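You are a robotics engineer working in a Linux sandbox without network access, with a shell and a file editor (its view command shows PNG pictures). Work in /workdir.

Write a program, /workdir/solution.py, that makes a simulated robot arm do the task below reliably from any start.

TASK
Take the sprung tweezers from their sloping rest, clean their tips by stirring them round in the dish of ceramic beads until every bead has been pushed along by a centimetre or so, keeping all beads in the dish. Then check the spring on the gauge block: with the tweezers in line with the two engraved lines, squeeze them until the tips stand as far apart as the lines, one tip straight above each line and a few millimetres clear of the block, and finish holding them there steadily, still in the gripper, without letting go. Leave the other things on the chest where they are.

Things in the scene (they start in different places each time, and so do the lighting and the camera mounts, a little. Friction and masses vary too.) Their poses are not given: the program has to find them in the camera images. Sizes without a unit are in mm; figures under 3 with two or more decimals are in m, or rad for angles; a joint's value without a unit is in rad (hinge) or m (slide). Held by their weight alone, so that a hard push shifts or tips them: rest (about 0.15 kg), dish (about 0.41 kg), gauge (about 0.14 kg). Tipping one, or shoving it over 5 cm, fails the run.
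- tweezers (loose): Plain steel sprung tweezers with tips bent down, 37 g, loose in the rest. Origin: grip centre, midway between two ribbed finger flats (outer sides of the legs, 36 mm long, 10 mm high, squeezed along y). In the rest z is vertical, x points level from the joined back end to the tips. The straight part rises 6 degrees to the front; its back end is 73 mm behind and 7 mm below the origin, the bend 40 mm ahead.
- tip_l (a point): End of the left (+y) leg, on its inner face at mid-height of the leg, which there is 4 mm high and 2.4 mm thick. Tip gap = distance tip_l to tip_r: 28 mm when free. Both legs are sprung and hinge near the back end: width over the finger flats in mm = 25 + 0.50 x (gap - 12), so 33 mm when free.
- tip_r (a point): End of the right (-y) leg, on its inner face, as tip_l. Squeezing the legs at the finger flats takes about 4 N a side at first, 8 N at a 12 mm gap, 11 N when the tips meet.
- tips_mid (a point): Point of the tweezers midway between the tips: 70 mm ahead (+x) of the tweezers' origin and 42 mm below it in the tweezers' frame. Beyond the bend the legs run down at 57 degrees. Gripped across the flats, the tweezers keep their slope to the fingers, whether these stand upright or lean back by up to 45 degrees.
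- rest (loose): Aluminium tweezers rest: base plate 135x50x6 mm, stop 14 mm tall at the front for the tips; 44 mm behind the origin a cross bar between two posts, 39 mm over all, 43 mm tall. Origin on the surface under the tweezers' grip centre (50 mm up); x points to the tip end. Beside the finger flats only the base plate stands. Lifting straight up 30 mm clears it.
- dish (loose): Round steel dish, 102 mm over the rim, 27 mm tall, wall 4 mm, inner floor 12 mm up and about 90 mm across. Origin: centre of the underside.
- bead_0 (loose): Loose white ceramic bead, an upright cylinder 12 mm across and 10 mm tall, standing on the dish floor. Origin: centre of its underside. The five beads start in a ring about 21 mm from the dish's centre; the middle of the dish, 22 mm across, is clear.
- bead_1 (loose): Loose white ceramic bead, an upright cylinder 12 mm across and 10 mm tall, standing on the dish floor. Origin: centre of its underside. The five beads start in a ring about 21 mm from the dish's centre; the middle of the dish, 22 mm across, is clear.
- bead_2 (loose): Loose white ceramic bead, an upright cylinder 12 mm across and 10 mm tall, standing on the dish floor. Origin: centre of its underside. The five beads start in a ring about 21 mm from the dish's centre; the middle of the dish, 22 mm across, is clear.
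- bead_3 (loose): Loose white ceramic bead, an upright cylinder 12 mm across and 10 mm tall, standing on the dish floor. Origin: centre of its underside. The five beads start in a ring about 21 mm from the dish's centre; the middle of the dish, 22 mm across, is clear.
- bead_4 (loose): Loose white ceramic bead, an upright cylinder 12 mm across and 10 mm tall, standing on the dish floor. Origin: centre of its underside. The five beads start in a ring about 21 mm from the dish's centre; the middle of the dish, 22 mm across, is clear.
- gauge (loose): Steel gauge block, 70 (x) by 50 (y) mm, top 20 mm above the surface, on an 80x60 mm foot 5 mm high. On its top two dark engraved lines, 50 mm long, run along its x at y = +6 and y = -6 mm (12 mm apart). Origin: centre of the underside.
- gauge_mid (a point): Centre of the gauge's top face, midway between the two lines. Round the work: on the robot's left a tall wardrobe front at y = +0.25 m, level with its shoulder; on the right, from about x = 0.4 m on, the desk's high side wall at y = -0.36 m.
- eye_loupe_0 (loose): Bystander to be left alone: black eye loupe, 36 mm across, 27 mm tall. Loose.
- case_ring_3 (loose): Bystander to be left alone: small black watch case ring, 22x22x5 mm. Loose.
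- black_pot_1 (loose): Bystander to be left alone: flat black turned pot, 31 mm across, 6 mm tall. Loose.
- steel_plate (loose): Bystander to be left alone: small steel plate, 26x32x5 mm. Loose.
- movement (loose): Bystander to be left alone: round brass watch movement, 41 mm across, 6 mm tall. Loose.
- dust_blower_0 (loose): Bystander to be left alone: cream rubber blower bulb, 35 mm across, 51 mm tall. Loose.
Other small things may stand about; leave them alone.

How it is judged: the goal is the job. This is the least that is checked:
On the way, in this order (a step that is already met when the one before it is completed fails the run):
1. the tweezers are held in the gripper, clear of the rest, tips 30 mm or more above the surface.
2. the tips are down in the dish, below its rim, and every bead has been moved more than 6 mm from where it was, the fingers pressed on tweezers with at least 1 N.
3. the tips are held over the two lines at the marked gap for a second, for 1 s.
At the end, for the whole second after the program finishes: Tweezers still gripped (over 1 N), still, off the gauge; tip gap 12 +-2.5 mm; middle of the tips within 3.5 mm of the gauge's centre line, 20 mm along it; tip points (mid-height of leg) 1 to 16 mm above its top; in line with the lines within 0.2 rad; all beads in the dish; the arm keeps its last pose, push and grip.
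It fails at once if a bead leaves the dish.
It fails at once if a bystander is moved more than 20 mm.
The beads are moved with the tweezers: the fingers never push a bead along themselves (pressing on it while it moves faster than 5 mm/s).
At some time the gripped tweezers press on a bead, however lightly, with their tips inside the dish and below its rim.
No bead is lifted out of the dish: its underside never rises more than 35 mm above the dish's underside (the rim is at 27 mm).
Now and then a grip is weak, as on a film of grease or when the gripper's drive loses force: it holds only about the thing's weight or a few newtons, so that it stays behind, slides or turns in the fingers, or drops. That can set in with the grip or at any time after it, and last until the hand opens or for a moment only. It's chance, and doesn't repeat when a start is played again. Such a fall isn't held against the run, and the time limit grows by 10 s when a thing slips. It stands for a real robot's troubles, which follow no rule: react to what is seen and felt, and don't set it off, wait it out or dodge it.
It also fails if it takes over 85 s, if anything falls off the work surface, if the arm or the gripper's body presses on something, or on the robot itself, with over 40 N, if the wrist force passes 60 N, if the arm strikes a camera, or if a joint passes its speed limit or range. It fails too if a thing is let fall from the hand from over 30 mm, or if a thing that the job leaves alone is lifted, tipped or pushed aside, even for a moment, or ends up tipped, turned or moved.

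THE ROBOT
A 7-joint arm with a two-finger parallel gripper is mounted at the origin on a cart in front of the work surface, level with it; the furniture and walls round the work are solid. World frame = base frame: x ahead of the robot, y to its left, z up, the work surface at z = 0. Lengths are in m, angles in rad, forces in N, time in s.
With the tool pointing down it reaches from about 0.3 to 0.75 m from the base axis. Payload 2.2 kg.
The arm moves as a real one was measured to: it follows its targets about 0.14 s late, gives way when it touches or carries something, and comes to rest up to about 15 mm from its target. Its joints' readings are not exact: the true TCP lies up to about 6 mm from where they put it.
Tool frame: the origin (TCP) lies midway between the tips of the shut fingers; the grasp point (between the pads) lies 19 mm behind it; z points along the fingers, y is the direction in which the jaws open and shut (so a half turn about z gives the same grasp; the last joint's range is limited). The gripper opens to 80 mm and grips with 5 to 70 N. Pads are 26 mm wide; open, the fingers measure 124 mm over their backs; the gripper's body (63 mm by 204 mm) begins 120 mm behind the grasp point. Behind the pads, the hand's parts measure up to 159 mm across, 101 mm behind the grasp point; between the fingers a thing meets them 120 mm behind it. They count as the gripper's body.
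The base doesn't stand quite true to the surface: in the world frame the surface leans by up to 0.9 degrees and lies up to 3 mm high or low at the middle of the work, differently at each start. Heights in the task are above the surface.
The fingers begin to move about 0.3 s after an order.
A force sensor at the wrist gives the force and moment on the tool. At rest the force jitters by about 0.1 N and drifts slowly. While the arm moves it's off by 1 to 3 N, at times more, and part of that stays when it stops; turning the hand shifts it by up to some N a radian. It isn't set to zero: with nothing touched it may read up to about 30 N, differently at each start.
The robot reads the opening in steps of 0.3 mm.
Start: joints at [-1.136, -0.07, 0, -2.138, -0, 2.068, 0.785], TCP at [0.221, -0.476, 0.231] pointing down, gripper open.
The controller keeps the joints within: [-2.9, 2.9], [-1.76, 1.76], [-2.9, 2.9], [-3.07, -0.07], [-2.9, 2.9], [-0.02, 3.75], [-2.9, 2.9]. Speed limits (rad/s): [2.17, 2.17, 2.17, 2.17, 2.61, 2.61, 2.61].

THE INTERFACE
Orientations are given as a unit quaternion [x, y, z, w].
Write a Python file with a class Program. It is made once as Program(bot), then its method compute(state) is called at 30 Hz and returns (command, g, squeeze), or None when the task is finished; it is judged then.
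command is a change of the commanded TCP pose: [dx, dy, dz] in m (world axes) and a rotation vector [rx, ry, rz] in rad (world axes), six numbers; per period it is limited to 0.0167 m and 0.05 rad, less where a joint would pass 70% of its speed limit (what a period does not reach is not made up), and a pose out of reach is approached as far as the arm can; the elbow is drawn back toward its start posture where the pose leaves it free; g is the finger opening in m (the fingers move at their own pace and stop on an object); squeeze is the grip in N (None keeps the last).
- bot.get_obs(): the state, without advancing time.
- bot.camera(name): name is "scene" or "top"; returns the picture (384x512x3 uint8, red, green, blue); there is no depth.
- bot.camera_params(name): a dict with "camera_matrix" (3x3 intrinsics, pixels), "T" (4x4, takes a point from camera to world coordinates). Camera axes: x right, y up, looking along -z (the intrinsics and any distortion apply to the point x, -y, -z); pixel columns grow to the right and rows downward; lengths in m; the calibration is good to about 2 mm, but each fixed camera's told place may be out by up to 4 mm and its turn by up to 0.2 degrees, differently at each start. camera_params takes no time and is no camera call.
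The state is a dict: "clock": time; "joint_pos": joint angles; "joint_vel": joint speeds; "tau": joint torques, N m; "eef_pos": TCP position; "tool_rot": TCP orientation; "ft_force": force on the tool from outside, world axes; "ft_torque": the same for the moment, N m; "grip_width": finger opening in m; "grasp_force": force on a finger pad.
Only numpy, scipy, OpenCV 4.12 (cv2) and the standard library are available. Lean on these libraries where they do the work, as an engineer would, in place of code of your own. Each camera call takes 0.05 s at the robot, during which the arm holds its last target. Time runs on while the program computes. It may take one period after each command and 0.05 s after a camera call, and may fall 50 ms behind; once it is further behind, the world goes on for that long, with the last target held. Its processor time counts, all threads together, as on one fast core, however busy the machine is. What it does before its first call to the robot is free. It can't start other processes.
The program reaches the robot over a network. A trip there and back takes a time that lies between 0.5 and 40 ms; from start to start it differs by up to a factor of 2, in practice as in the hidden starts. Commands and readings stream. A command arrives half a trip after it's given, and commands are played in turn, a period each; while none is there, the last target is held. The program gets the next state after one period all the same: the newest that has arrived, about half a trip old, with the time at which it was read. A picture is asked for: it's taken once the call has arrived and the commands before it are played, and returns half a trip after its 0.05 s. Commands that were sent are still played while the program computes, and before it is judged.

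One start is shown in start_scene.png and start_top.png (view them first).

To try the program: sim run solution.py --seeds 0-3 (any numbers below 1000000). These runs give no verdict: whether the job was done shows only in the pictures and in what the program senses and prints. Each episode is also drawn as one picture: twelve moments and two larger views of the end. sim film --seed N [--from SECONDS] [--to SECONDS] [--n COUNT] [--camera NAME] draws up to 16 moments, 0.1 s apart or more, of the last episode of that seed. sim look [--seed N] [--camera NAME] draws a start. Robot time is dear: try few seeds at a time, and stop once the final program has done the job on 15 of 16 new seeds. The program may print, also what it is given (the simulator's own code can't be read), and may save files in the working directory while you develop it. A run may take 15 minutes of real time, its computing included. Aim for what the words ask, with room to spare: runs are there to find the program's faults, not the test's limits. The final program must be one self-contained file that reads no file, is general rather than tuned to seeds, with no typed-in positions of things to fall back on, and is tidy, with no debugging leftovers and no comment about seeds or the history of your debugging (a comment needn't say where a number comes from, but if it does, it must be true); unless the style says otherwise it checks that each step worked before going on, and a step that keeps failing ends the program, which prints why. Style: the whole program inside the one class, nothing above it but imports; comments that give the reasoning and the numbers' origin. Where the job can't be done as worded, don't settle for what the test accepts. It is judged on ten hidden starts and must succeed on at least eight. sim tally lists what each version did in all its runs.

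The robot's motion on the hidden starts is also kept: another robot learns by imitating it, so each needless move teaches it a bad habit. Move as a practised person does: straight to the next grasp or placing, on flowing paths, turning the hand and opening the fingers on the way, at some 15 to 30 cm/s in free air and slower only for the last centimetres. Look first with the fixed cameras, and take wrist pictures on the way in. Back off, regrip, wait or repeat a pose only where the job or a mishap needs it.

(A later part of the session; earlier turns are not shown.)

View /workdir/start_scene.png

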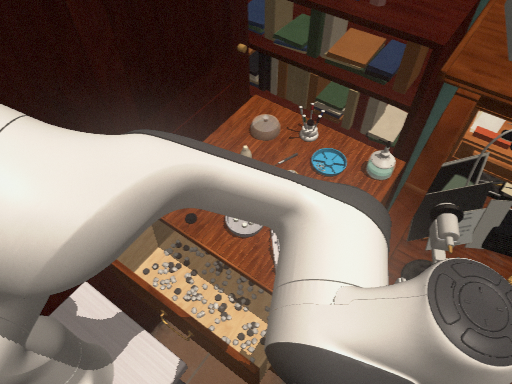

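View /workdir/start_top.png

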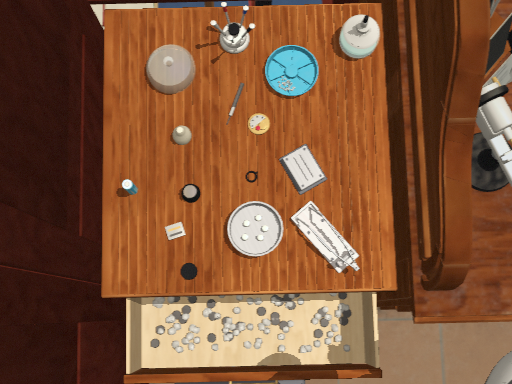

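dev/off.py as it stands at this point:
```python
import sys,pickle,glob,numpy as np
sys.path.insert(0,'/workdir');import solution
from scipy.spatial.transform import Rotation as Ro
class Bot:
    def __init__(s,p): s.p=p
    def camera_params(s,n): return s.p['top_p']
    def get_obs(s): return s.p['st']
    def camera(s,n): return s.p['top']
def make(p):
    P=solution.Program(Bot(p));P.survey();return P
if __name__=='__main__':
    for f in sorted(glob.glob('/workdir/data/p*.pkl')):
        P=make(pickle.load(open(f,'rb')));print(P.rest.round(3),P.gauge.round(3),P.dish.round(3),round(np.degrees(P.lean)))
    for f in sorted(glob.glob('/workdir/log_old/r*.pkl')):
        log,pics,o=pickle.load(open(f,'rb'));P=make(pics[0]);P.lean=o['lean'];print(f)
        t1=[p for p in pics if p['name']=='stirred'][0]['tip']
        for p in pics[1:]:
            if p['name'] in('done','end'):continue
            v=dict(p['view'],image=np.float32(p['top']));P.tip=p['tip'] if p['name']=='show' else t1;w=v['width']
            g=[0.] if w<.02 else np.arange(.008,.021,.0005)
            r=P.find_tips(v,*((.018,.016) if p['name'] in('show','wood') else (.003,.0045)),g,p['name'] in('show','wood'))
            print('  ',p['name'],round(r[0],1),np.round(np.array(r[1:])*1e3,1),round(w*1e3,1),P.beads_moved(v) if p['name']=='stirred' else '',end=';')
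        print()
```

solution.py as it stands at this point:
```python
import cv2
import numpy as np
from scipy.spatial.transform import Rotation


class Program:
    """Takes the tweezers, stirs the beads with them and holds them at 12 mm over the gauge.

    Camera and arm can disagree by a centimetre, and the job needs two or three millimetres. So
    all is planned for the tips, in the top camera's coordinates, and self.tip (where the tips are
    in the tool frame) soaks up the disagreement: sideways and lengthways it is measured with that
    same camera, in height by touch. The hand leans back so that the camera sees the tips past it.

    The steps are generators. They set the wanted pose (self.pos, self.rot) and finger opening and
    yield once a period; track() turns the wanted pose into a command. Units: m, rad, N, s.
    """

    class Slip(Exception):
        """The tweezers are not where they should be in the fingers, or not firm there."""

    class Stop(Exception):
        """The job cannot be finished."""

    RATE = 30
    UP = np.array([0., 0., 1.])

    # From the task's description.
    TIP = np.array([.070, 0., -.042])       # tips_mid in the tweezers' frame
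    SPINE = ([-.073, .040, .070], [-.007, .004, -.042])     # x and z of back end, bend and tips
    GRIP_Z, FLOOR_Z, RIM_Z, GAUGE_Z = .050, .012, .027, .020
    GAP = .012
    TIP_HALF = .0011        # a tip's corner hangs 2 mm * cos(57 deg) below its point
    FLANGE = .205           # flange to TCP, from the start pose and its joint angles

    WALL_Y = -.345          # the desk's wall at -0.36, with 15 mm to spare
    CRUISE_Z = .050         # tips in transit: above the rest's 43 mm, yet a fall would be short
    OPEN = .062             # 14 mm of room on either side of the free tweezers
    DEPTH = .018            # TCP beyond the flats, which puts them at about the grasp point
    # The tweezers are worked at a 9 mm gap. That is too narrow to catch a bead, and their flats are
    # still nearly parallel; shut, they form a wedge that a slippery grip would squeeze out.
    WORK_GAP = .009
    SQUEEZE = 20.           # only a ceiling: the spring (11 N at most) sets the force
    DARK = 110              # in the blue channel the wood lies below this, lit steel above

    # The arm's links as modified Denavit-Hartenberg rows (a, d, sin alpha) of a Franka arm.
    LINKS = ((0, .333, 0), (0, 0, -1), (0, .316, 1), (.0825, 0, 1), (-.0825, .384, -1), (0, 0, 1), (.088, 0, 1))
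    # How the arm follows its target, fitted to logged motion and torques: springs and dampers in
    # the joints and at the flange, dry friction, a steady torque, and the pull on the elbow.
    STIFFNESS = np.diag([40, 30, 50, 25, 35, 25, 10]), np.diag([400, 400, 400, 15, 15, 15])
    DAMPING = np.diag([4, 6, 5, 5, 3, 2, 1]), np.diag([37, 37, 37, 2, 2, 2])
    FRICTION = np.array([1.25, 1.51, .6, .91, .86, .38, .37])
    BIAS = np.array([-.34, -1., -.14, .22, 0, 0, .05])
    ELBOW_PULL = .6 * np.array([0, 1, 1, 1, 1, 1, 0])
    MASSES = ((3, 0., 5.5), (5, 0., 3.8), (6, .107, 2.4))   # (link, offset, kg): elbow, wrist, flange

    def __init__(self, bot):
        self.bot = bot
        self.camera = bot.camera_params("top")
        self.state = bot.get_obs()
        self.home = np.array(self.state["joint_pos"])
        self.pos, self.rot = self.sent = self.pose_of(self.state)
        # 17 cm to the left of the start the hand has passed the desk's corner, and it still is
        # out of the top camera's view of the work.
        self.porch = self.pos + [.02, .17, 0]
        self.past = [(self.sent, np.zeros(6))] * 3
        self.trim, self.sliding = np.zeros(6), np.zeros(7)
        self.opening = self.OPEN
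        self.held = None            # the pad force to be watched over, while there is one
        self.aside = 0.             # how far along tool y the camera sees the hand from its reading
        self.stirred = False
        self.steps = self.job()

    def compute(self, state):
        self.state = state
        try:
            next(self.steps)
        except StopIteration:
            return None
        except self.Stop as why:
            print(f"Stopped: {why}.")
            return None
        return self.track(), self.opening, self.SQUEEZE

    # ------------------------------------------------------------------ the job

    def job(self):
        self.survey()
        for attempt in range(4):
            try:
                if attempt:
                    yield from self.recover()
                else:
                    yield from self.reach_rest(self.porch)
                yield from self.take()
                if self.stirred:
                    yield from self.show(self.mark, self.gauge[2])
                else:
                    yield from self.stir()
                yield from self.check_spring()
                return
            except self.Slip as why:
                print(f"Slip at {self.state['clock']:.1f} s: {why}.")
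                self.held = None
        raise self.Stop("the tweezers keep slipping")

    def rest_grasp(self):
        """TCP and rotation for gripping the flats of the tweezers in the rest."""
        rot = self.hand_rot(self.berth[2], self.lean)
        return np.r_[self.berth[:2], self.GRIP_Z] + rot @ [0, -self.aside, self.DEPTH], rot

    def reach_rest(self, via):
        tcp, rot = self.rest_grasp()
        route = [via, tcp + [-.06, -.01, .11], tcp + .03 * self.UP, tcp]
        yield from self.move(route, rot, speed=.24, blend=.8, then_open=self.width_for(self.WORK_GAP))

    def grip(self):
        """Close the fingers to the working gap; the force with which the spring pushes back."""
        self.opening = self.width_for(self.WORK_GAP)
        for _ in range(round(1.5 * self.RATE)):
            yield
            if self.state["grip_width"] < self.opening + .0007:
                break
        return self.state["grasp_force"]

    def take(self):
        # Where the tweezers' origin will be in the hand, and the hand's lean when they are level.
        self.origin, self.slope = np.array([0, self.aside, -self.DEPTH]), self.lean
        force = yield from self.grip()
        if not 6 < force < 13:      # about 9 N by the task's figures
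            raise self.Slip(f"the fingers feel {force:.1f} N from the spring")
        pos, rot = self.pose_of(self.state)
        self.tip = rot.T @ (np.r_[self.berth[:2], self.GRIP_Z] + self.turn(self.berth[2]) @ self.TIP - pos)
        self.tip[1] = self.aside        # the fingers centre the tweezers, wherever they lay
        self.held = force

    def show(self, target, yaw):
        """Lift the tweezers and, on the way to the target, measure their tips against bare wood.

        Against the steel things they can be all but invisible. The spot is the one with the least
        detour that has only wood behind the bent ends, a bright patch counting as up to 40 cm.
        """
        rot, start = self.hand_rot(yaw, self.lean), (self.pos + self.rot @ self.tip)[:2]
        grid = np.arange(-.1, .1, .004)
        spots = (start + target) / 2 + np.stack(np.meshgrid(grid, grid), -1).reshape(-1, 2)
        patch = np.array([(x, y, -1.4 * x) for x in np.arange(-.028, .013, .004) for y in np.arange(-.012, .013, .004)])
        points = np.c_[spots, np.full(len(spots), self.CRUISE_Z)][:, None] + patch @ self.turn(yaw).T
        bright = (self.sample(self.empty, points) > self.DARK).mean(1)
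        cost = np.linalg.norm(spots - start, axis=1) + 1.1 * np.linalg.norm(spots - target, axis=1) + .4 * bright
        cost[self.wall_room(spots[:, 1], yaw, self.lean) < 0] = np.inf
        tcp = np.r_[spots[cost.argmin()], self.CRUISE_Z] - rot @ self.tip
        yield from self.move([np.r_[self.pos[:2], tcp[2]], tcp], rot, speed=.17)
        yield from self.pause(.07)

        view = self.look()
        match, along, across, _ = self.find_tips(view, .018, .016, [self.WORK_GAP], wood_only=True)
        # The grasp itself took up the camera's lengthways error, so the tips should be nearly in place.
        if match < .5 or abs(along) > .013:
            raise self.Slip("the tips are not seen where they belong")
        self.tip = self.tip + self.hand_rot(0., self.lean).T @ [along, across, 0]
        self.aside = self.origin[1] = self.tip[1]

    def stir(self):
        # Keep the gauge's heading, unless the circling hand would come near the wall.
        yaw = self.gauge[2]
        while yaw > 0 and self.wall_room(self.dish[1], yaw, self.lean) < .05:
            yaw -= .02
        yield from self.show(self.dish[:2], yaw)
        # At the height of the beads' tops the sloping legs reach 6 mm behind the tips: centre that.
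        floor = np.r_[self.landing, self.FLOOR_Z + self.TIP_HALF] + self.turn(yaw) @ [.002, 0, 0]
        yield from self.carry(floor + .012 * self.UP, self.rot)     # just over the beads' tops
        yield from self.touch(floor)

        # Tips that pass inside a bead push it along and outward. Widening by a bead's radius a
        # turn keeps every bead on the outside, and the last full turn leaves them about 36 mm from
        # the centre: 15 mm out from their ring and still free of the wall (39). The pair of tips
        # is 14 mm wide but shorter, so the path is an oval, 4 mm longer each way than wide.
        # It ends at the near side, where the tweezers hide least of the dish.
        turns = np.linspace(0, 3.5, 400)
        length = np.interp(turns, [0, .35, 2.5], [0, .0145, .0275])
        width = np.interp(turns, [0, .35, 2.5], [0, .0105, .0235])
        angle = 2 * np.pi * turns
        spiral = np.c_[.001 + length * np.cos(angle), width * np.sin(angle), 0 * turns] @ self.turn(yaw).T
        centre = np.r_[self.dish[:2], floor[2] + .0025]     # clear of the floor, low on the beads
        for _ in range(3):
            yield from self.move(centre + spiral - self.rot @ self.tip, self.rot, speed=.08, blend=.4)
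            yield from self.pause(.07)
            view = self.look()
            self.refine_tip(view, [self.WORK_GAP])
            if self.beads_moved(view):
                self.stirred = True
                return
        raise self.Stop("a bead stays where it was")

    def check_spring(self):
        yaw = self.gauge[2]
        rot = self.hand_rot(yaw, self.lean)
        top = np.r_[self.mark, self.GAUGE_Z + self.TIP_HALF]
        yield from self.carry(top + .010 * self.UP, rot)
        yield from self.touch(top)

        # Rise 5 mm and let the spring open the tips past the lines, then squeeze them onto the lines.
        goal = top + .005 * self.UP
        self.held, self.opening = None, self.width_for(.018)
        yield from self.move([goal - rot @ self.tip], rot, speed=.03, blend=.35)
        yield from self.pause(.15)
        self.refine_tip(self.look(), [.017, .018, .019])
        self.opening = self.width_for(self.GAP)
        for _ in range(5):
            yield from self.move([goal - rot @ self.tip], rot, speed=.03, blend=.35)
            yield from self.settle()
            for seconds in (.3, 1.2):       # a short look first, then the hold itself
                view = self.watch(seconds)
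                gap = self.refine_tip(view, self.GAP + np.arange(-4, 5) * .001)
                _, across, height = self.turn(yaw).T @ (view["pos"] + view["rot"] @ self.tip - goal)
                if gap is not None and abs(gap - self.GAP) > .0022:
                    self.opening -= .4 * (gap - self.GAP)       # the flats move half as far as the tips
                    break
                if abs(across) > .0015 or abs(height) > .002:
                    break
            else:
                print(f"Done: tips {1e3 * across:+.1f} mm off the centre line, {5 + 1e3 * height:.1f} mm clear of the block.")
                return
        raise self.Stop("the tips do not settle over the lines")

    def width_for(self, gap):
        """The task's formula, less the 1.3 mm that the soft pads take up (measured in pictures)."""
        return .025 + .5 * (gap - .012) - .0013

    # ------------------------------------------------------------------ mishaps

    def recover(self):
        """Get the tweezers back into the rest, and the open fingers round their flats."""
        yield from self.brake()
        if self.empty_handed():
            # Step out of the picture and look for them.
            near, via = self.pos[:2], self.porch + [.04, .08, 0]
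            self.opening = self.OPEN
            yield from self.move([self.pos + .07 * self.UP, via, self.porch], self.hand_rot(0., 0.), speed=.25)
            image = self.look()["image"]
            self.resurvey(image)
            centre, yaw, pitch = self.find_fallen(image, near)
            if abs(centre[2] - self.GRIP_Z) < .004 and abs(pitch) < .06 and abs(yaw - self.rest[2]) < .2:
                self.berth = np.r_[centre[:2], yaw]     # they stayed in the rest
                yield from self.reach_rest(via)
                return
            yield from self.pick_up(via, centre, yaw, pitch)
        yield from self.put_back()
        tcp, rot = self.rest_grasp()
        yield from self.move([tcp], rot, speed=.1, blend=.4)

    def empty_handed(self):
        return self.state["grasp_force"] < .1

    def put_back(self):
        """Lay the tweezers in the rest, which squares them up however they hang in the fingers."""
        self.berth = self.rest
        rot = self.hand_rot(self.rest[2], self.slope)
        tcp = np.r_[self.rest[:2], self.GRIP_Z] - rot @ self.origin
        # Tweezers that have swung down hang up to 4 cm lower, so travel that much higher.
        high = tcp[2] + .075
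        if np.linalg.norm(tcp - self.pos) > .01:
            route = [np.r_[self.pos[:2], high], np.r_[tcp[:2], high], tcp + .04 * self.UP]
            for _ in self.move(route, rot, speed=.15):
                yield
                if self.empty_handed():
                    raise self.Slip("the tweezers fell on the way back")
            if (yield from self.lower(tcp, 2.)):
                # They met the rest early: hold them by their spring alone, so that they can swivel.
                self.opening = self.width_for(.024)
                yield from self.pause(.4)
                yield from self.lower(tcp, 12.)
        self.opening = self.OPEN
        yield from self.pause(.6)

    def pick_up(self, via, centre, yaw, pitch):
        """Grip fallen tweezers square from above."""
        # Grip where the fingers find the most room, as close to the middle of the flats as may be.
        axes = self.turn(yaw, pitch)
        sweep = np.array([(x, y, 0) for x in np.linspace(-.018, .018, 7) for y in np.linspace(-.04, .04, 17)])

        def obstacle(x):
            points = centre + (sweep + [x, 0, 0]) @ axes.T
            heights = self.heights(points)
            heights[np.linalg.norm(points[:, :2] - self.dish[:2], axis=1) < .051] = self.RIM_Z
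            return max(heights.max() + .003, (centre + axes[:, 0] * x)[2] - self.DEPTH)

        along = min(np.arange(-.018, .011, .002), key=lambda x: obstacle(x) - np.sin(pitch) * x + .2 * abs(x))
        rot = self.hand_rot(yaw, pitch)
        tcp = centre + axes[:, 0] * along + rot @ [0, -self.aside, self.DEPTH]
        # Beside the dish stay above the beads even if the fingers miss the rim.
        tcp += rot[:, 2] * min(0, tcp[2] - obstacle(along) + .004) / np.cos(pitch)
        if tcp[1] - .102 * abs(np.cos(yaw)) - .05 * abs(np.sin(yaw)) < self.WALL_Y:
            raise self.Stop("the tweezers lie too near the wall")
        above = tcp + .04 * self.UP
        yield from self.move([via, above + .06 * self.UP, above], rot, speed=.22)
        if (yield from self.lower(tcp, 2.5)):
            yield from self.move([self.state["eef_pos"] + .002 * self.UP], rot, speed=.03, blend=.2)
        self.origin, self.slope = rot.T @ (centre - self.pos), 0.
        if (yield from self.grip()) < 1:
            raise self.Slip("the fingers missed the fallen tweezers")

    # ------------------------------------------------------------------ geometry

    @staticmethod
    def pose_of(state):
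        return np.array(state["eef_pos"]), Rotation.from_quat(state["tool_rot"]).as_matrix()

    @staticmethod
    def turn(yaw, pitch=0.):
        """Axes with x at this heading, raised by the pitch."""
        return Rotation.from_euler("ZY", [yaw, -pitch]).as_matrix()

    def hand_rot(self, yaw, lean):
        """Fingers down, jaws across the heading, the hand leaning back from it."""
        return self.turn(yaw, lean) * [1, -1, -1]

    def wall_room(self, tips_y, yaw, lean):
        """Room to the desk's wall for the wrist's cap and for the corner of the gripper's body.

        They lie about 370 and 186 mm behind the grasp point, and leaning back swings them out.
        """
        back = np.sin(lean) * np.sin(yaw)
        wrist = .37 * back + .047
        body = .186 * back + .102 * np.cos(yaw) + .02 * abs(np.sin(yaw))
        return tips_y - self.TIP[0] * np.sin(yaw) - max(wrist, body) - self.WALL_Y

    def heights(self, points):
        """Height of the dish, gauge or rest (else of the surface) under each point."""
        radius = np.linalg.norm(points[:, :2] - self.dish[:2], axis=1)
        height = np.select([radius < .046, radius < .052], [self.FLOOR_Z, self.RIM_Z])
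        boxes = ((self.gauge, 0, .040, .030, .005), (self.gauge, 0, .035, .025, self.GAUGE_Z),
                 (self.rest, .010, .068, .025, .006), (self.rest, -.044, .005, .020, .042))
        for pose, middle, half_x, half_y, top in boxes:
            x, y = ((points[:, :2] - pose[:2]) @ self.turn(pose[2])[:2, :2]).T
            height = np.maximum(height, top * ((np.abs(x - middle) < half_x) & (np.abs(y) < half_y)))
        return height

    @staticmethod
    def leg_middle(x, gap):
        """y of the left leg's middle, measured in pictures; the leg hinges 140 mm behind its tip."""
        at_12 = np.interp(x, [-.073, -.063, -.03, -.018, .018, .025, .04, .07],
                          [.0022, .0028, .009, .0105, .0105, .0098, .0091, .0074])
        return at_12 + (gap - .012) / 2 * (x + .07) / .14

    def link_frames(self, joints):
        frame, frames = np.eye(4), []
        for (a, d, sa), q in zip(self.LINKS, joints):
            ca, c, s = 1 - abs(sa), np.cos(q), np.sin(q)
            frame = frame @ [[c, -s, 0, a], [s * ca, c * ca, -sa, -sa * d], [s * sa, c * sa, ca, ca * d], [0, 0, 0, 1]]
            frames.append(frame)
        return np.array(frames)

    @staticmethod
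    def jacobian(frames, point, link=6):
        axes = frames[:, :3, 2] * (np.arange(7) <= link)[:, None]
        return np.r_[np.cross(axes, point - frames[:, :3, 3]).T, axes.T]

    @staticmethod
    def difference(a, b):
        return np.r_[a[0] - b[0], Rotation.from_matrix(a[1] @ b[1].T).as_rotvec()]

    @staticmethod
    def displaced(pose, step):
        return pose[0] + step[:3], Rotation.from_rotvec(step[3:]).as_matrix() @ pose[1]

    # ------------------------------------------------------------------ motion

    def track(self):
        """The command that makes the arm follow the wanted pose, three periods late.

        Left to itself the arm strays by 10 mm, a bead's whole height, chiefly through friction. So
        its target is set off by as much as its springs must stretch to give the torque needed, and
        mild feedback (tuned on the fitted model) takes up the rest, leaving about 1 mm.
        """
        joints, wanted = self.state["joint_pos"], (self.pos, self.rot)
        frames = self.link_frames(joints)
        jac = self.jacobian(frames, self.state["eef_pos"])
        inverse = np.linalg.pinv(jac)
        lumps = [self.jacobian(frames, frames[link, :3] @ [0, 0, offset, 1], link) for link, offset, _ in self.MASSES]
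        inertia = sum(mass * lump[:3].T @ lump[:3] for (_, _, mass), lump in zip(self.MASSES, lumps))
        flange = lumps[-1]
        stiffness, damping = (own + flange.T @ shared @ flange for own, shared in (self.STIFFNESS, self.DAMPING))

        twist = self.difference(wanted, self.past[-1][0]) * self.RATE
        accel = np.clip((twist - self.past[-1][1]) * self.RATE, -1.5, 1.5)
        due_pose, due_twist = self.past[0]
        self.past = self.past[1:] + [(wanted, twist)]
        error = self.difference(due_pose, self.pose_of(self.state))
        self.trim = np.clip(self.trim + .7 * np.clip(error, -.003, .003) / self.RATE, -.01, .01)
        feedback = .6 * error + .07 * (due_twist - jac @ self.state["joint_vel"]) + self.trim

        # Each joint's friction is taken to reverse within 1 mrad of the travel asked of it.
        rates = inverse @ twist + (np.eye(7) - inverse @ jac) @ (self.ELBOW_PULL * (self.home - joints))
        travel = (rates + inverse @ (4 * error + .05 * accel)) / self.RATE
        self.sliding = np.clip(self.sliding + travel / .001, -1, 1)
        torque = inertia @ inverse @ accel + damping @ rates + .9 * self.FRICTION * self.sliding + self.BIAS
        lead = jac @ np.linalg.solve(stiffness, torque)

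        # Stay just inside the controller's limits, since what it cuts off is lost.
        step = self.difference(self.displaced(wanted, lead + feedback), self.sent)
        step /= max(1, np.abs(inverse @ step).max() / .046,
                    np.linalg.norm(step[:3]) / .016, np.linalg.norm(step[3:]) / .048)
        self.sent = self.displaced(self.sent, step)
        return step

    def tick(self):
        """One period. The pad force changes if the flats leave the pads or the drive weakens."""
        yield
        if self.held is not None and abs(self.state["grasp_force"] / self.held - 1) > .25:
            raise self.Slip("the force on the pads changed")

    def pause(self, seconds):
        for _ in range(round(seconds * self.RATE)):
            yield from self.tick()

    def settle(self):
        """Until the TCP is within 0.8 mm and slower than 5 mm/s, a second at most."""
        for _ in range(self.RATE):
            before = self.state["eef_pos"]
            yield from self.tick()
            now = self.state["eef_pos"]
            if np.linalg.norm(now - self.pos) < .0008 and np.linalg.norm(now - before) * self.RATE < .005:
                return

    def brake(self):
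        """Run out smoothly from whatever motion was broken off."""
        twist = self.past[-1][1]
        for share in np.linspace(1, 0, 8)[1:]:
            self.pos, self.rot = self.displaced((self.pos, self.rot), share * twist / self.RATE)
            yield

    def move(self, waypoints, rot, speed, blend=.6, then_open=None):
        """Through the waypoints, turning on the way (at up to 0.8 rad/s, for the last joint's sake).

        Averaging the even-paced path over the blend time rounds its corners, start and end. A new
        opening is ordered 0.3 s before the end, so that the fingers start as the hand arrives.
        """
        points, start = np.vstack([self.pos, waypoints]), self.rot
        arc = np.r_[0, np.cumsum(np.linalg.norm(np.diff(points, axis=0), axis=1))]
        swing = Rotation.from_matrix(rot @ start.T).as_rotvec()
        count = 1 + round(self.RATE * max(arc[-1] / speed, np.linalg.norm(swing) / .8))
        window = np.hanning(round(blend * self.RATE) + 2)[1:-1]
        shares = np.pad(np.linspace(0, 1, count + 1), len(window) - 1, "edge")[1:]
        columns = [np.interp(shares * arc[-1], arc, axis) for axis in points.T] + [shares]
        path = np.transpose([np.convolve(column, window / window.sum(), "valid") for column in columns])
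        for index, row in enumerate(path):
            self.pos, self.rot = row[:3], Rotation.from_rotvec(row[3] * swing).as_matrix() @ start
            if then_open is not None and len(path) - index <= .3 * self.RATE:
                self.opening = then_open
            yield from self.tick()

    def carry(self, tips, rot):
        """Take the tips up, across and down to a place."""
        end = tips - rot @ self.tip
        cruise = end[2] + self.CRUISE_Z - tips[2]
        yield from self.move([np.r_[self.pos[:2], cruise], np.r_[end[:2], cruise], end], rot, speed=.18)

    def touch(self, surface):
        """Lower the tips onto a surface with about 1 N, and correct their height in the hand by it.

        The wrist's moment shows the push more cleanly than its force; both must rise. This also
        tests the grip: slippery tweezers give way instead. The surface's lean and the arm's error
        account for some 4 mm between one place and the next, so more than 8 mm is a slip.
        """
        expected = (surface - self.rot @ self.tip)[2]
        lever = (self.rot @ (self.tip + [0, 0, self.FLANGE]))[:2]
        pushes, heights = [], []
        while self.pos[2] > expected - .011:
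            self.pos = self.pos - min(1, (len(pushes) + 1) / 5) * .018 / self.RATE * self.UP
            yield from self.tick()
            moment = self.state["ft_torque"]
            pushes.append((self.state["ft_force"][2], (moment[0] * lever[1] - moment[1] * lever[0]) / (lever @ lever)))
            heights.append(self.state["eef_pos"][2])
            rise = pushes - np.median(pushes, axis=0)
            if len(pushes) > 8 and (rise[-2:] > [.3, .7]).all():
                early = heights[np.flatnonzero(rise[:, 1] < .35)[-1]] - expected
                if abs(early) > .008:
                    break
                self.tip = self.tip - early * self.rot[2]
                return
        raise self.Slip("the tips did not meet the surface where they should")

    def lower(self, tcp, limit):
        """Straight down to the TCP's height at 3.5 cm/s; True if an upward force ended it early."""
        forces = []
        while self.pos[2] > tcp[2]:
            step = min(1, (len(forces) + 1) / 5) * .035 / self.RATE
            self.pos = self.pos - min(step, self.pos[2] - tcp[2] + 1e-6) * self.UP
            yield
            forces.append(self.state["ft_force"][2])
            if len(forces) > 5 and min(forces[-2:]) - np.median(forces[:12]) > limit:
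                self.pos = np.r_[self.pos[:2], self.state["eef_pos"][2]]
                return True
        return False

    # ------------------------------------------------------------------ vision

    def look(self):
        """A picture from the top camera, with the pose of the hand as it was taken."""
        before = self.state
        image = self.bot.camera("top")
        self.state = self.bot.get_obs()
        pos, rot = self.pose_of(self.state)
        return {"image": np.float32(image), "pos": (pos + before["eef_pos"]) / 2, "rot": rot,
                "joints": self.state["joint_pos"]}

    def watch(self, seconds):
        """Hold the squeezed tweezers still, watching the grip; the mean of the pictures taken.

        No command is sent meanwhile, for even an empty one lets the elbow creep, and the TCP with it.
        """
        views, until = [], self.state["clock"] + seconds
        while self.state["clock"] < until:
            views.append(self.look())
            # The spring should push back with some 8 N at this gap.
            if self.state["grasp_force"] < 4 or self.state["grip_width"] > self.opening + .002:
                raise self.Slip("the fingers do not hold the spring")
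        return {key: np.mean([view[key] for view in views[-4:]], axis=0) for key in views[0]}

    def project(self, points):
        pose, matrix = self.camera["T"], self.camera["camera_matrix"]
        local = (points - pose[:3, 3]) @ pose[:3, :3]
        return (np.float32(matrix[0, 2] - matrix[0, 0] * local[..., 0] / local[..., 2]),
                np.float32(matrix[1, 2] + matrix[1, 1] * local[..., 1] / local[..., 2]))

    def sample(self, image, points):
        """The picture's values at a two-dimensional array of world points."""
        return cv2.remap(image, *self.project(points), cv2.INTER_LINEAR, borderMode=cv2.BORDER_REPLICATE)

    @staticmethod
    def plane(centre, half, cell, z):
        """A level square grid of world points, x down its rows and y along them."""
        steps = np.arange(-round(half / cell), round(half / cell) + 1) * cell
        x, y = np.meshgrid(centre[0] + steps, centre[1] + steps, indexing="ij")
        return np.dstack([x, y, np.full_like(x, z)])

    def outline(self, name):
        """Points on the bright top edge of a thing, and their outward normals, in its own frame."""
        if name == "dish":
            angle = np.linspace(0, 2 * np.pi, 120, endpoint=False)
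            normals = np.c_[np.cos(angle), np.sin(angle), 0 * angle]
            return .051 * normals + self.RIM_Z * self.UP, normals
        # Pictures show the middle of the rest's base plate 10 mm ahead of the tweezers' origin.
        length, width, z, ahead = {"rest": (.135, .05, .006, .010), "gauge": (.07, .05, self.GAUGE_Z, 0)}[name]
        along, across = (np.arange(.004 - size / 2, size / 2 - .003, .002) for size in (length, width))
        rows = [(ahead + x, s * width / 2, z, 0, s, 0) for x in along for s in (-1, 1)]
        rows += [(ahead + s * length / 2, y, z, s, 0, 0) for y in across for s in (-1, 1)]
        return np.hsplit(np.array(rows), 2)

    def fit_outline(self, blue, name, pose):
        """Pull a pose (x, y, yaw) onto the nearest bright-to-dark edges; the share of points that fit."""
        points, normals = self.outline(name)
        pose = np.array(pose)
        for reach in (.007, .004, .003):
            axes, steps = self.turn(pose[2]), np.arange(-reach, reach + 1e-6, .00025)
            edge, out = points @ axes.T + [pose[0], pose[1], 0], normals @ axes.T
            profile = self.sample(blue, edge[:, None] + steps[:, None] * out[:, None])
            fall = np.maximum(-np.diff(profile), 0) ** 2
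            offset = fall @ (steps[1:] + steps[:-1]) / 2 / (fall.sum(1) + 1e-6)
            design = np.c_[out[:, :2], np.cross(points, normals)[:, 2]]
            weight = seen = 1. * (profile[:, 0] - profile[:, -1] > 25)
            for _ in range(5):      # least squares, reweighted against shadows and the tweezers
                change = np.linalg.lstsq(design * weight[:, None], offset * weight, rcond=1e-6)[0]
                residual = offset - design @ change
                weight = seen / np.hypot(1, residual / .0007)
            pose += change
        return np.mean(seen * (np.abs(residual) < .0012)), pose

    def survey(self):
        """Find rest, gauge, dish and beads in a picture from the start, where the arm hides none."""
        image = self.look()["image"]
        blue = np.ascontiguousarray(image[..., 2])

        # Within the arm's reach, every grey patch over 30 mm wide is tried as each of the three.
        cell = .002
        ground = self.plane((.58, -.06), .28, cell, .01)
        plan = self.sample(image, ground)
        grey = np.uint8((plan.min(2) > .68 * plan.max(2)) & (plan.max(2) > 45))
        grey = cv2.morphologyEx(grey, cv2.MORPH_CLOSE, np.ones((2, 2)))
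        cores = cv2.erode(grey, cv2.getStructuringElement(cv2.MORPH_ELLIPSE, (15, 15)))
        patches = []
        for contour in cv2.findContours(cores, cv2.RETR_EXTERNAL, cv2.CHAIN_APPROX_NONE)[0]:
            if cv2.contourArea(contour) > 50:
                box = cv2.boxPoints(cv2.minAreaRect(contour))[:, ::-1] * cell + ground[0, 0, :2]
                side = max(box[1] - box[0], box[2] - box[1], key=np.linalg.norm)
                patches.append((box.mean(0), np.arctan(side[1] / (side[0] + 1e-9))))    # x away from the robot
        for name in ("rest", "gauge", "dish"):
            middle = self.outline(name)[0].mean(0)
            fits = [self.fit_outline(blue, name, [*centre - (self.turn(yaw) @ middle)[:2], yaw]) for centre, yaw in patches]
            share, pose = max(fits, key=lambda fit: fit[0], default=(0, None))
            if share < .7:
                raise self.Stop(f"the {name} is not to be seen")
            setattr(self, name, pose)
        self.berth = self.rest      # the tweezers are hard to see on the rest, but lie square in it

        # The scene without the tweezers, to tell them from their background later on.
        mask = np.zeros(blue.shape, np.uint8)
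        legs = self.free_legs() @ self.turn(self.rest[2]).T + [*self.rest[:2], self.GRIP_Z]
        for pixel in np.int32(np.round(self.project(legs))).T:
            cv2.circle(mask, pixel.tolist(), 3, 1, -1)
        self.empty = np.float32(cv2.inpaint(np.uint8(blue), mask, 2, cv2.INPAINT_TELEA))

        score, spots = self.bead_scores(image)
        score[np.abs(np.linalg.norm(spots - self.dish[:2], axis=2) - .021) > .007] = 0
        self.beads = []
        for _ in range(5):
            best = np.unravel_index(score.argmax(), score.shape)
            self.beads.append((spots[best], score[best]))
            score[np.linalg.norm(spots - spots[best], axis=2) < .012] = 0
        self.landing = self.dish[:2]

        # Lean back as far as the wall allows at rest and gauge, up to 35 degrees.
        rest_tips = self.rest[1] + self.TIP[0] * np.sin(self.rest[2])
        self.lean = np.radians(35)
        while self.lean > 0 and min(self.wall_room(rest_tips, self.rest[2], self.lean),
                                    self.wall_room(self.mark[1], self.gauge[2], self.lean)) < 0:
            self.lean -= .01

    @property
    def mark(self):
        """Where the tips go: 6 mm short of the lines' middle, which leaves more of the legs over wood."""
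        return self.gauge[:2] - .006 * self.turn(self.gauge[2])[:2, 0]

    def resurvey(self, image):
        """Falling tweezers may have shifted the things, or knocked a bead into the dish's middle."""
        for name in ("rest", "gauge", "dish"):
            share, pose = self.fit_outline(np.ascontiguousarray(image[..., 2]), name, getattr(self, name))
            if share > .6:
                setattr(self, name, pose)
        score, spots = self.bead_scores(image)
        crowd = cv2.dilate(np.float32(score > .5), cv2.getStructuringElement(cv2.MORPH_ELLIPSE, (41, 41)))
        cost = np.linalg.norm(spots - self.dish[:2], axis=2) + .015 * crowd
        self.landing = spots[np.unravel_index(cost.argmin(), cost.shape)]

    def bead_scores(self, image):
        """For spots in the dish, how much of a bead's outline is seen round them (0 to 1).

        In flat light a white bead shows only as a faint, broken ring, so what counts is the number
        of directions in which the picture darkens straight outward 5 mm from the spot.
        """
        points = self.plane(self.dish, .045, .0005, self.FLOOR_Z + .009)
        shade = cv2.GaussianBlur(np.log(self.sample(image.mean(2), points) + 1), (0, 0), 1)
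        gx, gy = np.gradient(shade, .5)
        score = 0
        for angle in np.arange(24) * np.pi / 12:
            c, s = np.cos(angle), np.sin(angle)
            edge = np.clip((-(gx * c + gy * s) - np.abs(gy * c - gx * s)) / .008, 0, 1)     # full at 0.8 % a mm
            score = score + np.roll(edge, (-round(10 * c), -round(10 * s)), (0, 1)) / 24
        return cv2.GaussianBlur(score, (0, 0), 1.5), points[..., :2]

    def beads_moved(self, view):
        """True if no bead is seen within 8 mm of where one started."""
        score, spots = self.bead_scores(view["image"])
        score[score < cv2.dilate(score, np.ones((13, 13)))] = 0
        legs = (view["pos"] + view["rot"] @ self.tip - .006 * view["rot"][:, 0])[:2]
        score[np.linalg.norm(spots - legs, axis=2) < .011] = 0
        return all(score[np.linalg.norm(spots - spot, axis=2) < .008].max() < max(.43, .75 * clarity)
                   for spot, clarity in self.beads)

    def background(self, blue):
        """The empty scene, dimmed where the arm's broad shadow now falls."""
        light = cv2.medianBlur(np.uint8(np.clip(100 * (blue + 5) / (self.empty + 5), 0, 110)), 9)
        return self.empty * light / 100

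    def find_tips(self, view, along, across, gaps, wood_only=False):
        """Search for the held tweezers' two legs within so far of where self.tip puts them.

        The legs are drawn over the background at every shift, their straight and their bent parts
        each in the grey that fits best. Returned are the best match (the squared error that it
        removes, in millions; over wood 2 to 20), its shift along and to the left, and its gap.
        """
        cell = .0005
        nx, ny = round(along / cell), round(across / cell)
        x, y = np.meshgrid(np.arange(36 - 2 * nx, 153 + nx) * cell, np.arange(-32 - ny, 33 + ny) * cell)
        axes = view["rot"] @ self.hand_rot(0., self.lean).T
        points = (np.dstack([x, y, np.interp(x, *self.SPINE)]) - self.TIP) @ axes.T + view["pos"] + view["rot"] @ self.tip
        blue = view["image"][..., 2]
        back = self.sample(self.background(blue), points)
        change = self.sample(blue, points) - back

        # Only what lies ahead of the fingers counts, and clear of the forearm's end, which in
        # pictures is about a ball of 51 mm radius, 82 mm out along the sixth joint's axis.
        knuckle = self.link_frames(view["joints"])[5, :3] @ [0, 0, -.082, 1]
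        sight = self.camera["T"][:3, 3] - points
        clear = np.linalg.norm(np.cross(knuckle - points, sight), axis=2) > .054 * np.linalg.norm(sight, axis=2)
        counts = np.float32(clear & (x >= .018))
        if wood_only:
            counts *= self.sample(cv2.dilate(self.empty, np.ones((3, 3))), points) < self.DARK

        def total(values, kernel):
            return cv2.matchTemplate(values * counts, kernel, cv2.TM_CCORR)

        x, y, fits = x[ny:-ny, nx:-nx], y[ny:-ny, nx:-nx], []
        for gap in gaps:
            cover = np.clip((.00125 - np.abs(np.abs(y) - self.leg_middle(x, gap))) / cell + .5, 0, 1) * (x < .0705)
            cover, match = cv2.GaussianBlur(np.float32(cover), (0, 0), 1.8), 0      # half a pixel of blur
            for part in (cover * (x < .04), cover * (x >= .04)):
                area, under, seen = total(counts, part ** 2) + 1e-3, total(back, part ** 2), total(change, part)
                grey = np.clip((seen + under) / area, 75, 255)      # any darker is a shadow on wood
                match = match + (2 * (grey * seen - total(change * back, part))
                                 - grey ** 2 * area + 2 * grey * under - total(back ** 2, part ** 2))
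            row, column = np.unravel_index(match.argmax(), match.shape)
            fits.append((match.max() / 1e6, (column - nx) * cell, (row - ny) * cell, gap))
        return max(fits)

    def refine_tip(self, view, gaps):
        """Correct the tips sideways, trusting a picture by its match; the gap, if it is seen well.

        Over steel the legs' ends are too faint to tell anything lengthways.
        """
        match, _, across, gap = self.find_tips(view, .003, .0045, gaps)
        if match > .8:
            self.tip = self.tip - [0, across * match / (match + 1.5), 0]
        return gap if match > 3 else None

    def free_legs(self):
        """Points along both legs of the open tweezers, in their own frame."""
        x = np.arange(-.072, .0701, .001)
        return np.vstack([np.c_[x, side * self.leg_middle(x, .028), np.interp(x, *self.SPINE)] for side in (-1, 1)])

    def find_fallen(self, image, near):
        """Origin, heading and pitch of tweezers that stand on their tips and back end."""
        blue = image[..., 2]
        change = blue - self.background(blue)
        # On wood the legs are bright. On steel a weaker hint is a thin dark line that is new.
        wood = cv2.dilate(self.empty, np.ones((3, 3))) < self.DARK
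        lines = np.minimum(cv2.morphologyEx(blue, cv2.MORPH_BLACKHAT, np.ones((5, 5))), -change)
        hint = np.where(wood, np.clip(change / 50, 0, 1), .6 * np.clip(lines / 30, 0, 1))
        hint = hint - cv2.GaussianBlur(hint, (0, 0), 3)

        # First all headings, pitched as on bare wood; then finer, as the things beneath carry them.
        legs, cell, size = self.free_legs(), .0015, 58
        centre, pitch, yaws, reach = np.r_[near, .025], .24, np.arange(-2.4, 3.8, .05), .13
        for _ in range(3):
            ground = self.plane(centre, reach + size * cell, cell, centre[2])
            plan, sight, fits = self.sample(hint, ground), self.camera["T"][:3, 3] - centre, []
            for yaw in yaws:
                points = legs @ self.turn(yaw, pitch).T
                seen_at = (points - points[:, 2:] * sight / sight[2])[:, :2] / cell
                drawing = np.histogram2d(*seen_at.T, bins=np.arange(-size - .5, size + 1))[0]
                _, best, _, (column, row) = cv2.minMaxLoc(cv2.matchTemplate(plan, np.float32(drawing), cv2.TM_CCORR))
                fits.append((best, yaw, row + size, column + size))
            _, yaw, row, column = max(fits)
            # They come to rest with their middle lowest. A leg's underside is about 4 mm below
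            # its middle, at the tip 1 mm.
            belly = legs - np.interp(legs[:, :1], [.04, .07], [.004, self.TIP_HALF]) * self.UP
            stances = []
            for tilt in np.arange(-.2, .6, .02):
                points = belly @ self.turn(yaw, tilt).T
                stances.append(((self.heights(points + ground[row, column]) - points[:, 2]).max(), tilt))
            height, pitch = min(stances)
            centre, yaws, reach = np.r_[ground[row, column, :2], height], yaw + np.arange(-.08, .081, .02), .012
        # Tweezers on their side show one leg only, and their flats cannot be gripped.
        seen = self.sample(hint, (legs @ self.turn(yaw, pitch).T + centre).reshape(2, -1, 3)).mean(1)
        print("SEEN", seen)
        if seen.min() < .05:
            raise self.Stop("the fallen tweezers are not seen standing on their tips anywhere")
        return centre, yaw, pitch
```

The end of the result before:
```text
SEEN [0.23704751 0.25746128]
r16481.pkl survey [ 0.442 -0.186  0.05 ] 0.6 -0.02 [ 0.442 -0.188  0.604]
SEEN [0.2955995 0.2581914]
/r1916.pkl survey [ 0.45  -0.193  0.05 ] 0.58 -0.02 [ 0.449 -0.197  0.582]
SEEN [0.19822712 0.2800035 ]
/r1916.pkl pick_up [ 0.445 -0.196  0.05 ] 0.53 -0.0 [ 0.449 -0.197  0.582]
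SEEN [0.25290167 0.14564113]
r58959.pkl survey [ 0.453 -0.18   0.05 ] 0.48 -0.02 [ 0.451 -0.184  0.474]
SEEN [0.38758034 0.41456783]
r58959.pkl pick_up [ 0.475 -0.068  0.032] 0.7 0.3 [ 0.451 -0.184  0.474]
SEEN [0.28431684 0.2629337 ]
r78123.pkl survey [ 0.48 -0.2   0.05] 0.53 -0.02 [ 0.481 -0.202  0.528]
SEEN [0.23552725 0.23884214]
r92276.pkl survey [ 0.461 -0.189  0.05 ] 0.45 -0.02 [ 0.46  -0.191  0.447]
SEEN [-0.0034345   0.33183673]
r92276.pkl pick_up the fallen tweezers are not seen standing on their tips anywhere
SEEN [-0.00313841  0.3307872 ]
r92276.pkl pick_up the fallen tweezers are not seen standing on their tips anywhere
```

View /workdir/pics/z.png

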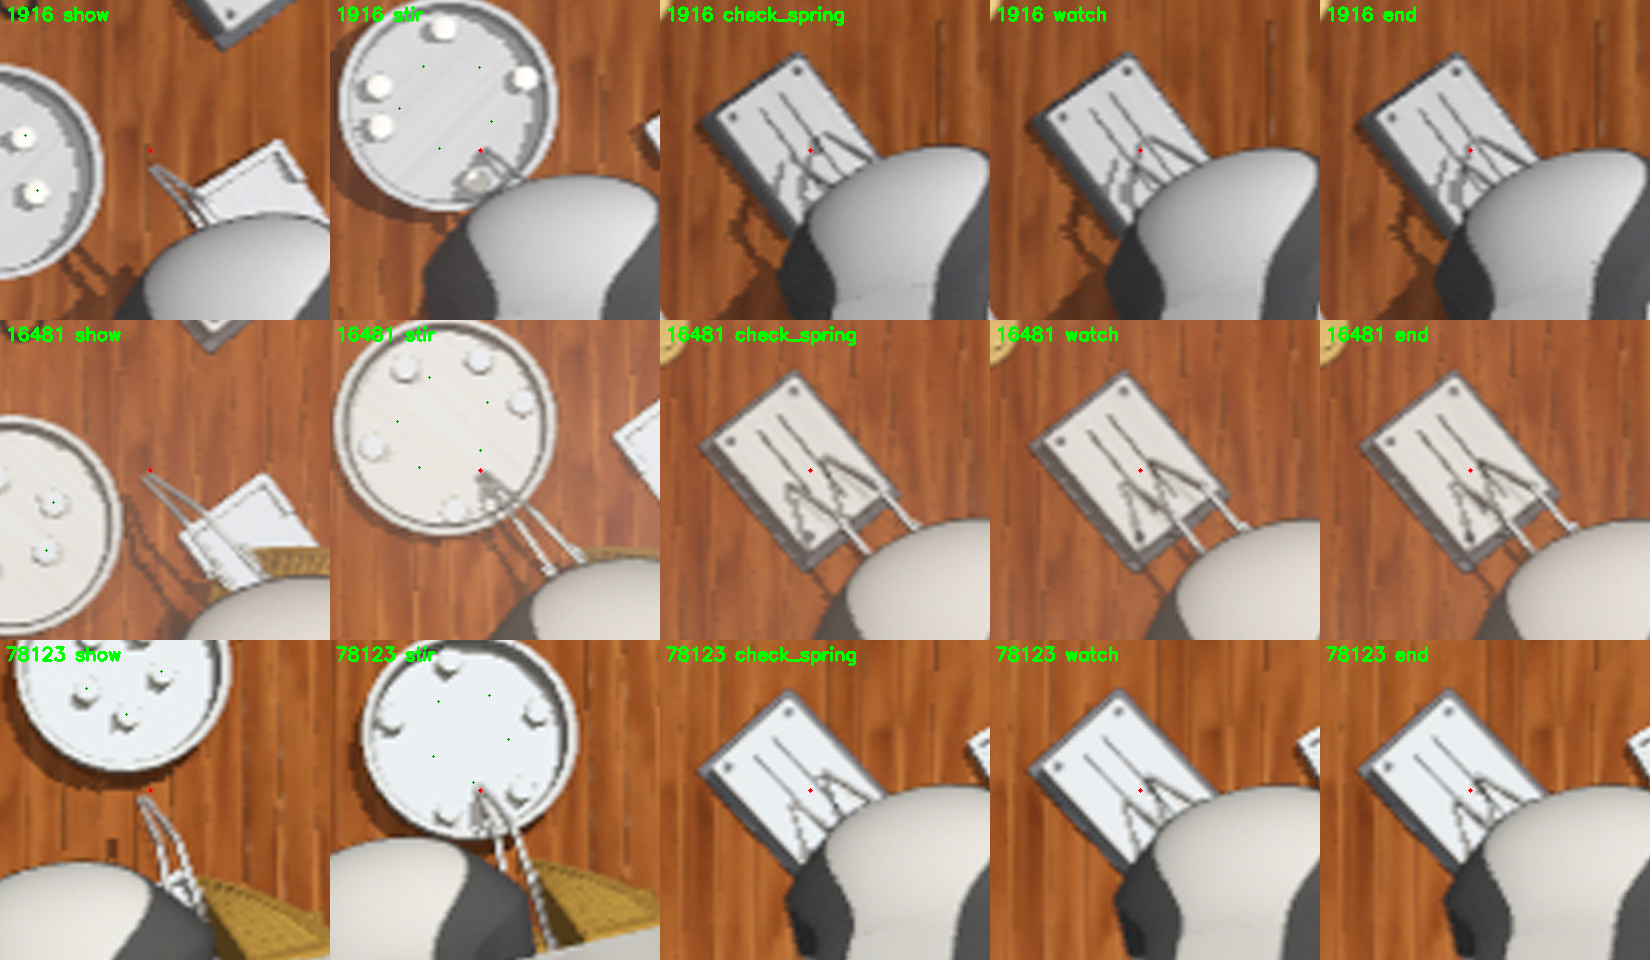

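```bash
cd /workdir; python3 - <<'E'
s=open('solution.py').read()
def sub(a,b,new):
    global s
    i=s.index(a);j=s.index(b,i);s=s[:i]+new+s[j:]
def rep(a,b):
    global s
    assert a in s,a
    s=s.replace(a,b)
rep('        print("SEEN", seen)\n','')
sub("    DARK =","\n    # The arm's links","")
rep('''        rot, start = self.hand_rot(yaw, self.lean), (self.pos + self.rot @ self.tip)[:2]
''','''        start = (self.pos + self.rot @ self.tip)[:2]
        # Turned more than 0.75 rad to the left of the arm's own bearing, the tips hide under the forearm.
        yaw = min(yaw, .75 + np.arctan2(*(start + target)[::-1]))
        rot = self.hand_rot(yaw, self.lean)
''')
rep("bright = (self.sample(self.empty, points) > self.DARK).mean(1)","cluttered = 1 - self.sample(self.wood, points).mean(1)")
rep("+ .4 * bright","+ .4 * cluttered")
rep("detour that has only wood behind the bent ends, a bright patch counting as up to 40 cm.","detour that has only wood behind the bent ends, anything else counting as up to 40 cm.")
rep("yield from self.carry(floor + .012 * self.UP, self.rot) ","yield from self.carry(floor + .012 * self.UP, self.hand_rot(yaw, self.lean)) ")
rep("        self.empty = np.float32(cv2.inpaint(np.uint8(blue), mask, 2, cv2.INPAINT_TELEA))\n",'''        empty = np.float32(cv2.inpaint(np.uint8(image), mask, 2, cv2.INPAINT_TELEA))
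        self.empty = empty[..., 2].copy()       # blue, in which steel and wood differ most
        self.wood = cv2.erode(np.float32(~self.is_grey(empty) & (self.empty < 140)), np.ones((3, 3)))
''')
rep('''        plan = self.sample(image, ground)
        grey = np.uint8((plan.min(2) > .68 * plan.max(2)) & (plan.max(2) > 45))
        grey = cv2.morphologyEx(grey, cv2.MORPH_CLOSE, np.ones((2, 2)))
''','''        grey = cv2.morphologyEx(np.uint8(self.is_grey(self.sample(image, ground))), cv2.MORPH_CLOSE, np.ones((2, 2)))
''')
rep("    def survey(self):",'''    @staticmethod
    def is_grey(image):
        """The wood's weakest colour stays near half its strongest or below, even under glare."""
        return (image.min(2) > .68 * image.max(2)) & (image.max(2) > 45)

    def survey(self):''')
rep("counts *= self.sample(cv2.dilate(self.empty, np.ones((3, 3))), points) < self.DARK","counts *= self.sample(self.wood, points) > .5")
rep("        wood = cv2.dilate(self.empty, np.ones((3, 3))) < self.DARK\n","")
rep("hint = np.where(wood,","hint = np.where(self.wood,")
open('solution.py','w').write(s)
E
cat > dev/off3.py <<'E'
from off import *
for f in sorted(glob.glob('/workdir/log*/r*.pkl')):
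    log,pics,o=pickle.load(open(f,'rb'));P=make(pics[0]);P.lean=o['lean']
    p=[p for p in pics if p['name']=='show'][0];v=dict(p['view'],image=np.float32(p['top']));out=[]
    for d in ([0,0,0],[0,.035,0],[0,-.035,0],[.06,0,0]):
        P.tip=p['tip']+P.hand_rot(0,P.lean).T@d;out.append(P.find_tips(v,.018,.016,[0.],True)[0])
    w=P.sample(np.float32(pics[0]['top']),P.plane((.55,-.1),.15,.002,0));g=~P.is_grey(w);print(np.round(out,2),np.percentile((w.min(2)/w.max(2))[g],[50,90]).round(2))
E
cd dev; python3 off3.py; cd ..; mv log/r* log_old/ --backup=t
cat > dev/hook2.txt <<'E'
    def check_spring(s):
        yield from super().check_spring()
        z0 = s.state["eef_pos"][2]; yield from s.pause(.3)
        s.held = None; p = s.pos + s.rot @ s.tip; t = s.tip
        yield from _Base.touch(s, p - [0, 0, .005]); print("  PROBE clearance %.1f" % (1e3 * (z0 - (p[2] - .005 - (s.rot @ s.tip)[2]))))
E
cat solution.py dev/hook.txt dev/hook2.txt > dev/t.py; sim run dev/t.py --seeds 40-45
```

```text
[ 1.44  0.01 -0.   -0.  ] [0.36 0.45]
[ 2.3  -0.13 -0.1  -0.16] [0.31 0.36]
[11.43  0.98  0.   -0.08] [0.25 0.29]
[ 9.6  -0.16 -0.39 -0.  ] [0.25 0.29]
[10.62  0.65 -0.48 -0.  ] [0.27 0.31]
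[ 2.31 -0.   -0.02 -0.27] [0.31 0.48]
[13.06 -0.23  0.   -0.29] [0.25 0.29]
[ 7.09 -0.02 -0.13 -0.  ] [0.37 0.46]
[11.14 -0.29 -0.54 -0.  ] [0.27 0.31]
[ 8.18  0.2   0.   -0.03] [0.33 0.38]
[ 8.51  0.82 -0.49 -0.  ] [0.26 0.36]
seed 40: ran (21.72 s, 0.25 s of it while the program computed)
  peaks (forces smoothed over 0.04 s; joint_speed as a share of its limit): {'wrist_N': 1.42, 'joint_speed': 0.67}
  printed:
      show match 8.7 along 1.5 across 2.0 gap 9
      touch -1.2
      stir match 6.3 along -2.5 across 0.5 gap 9
      touch -1.5
      check_spring match 5.4 along -1.0 across 0.5 gap 18
      watch match 5.2 along -3.0 across 0.0 gap 13
      watch match 5.3 along 0.5 across 0.0 gap 12
    Done: tips +0.3 mm off the centre line, 4.5 mm clear of the block.
      PROBE clearance 8.2
    /workdir/log/r65286.pkl lean 35 rest [ 0.465 -0.192  0.37 ] gauge [ 0.627 -0.148  0.484]
seed 41: ran (20.99 s, 0.25 s of it while the program computed)
  peaks (forces smoothed over 0.04 s; joint_speed as a share of its limit): {'wrist_N': 1.29, 'joint_speed': 0.53}
  printed:
      show match 3.9 along -0.5 across 6.0 gap 9
      touch -1.1
      stir match 1.8 along -2.0 across 1.5 gap 9
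      touch 0.9
      check_spring match 2.3 along 1.5 across 0.0 gap 18
      watch match 2.2 along 1.5 across 0.0 gap 13
      watch match 2.5 along 2.0 across 0.0 gap 12
    Done: tips -0.0 mm off the centre line, 4.5 mm clear of the block.
      PROBE clearance 5.1
    /workdir/log/r61147.pkl lean 25 rest [ 0.476 -0.185  0.677] gauge [ 0.618 -0.145  0.712]
seed 42: ran (20.81 s, 0.18 s of it while the program computed)
  peaks (forces smoothed over 0.04 s; joint_speed as a share of its limit): {'wrist_N': 1.3, 'joint_speed': 0.54}
  printed:
      show match 5.1 along -1.5 across 1.0 gap 9
      touch -0.4
      stir match 3.2 along 1.0 across 0.5 gap 9
      touch 1.4
      check_spring match 1.2 along 0.0 across 1.5 gap 18
      watch match 1.1 along 0.0 across 1.0 gap 14
      watch match 1.1 along 0.5 across 0.5 gap 13
    Done: tips +0.7 mm off the centre line, 4.9 mm clear of the block.
      PROBE clearance 5.2
    /workdir/log/r42752.pkl lean 28 rest [ 0.473 -0.196  0.622] gauge [ 0.486 -0.038  0.728]
seed 43: ran (21.07 s, 0.18 s of it while the program computed)
  peaks (forces smoothed over 0.04 s; joint_speed as a share of its limit): {'wrist_N': 1.5, 'joint_speed': 0.5}
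  printed:
      show match 4.7 along -2.0 across 5.0 gap 9
      touch -0.5
      stir match 10.2 along -0.5 across 0.0 gap 9
      touch 0.1
      check_spring match 2.3 along 1.0 across 1.0 gap 17
      watch match 1.7 along 1.0 across 1.0 gap 13
      watch match 1.6 along 1.5 across 0.5 gap 12
    Done: tips +0.6 mm off the centre line, 4.7 mm clear of the block.
      PROBE clearance 5.6
    /workdir/log/r84866.pkl lean 24 rest [ 0.468 -0.203  0.685] gauge [ 0.504 -0.057  0.723]
seed 44: ran (21.43 s, 0.23 s of it while the program computed)
  peaks (forces smoothed over 0.04 s; joint_speed as a share of its limit): {'wrist_N': 1.41, 'joint_speed': 0.51}
  printed:
      show match 12.3 along -1.0 across 1.5 gap 9
      touch 0.1
      stir match 8.0 along -1.0 across 0.5 gap 9
      touch -2.1
      check_spring match 4.3 along -3.0 across -1.5 gap 17
      watch match 4.5 along -2.0 across -0.5 gap 11
      watch match 4.8 along -1.5 across 0.0 gap 11
    Done: tips -1.0 mm off the centre line, 4.7 mm clear of the block.
      PROBE clearance 4.9
    /workdir/log/r97689.pkl lean 24 rest [ 0.453 -0.199  0.738] gauge [ 0.49  -0.039  0.576]
seed 45: ran (20.98 s, 0.08 s of it while the program computed)
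  peaks (forces smoothed over 0.04 s; joint_speed as a share of its limit): {'wrist_N': 1.29, 'joint_speed': 0.53}
  printed:
      show match 9.8 along -1.0 across -2.0 gap 9
      touch -0.4
      stir match 2.4 along 2.5 across -0.5 gap 9
      touch -0.9
      check_spring match 0.6 along -1.0 across 1.5 gap 18
      watch match 0.8 along -3.0 across 1.5 gap 14
      watch match 0.9 along -2.5 across 1.0 gap 13
    Done: tips +1.1 mm off the centre line, 4.4 mm clear of the block.
      PROBE clearance 3.8
    /workdir/log/r53658.pkl lean 25 rest [ 0.47  -0.195  0.672] gauge [ 0.629 -0.148  0.701]
seed 40 drawn, picture: /workdir/pics/film_36_40.png
seed 41 drawn, picture: /workdir/pics/film_36_41.png
seed 42 drawn, picture: /workdir/pics/film_36_42.png
seed 43 drawn, picture: /workdir/pics/film_36_43.png
seed 44 drawn, picture: /workdir/pics/film_36_44.png
seed 45 drawn, picture: /workdir/pics/film_36_45.png
6 run
```

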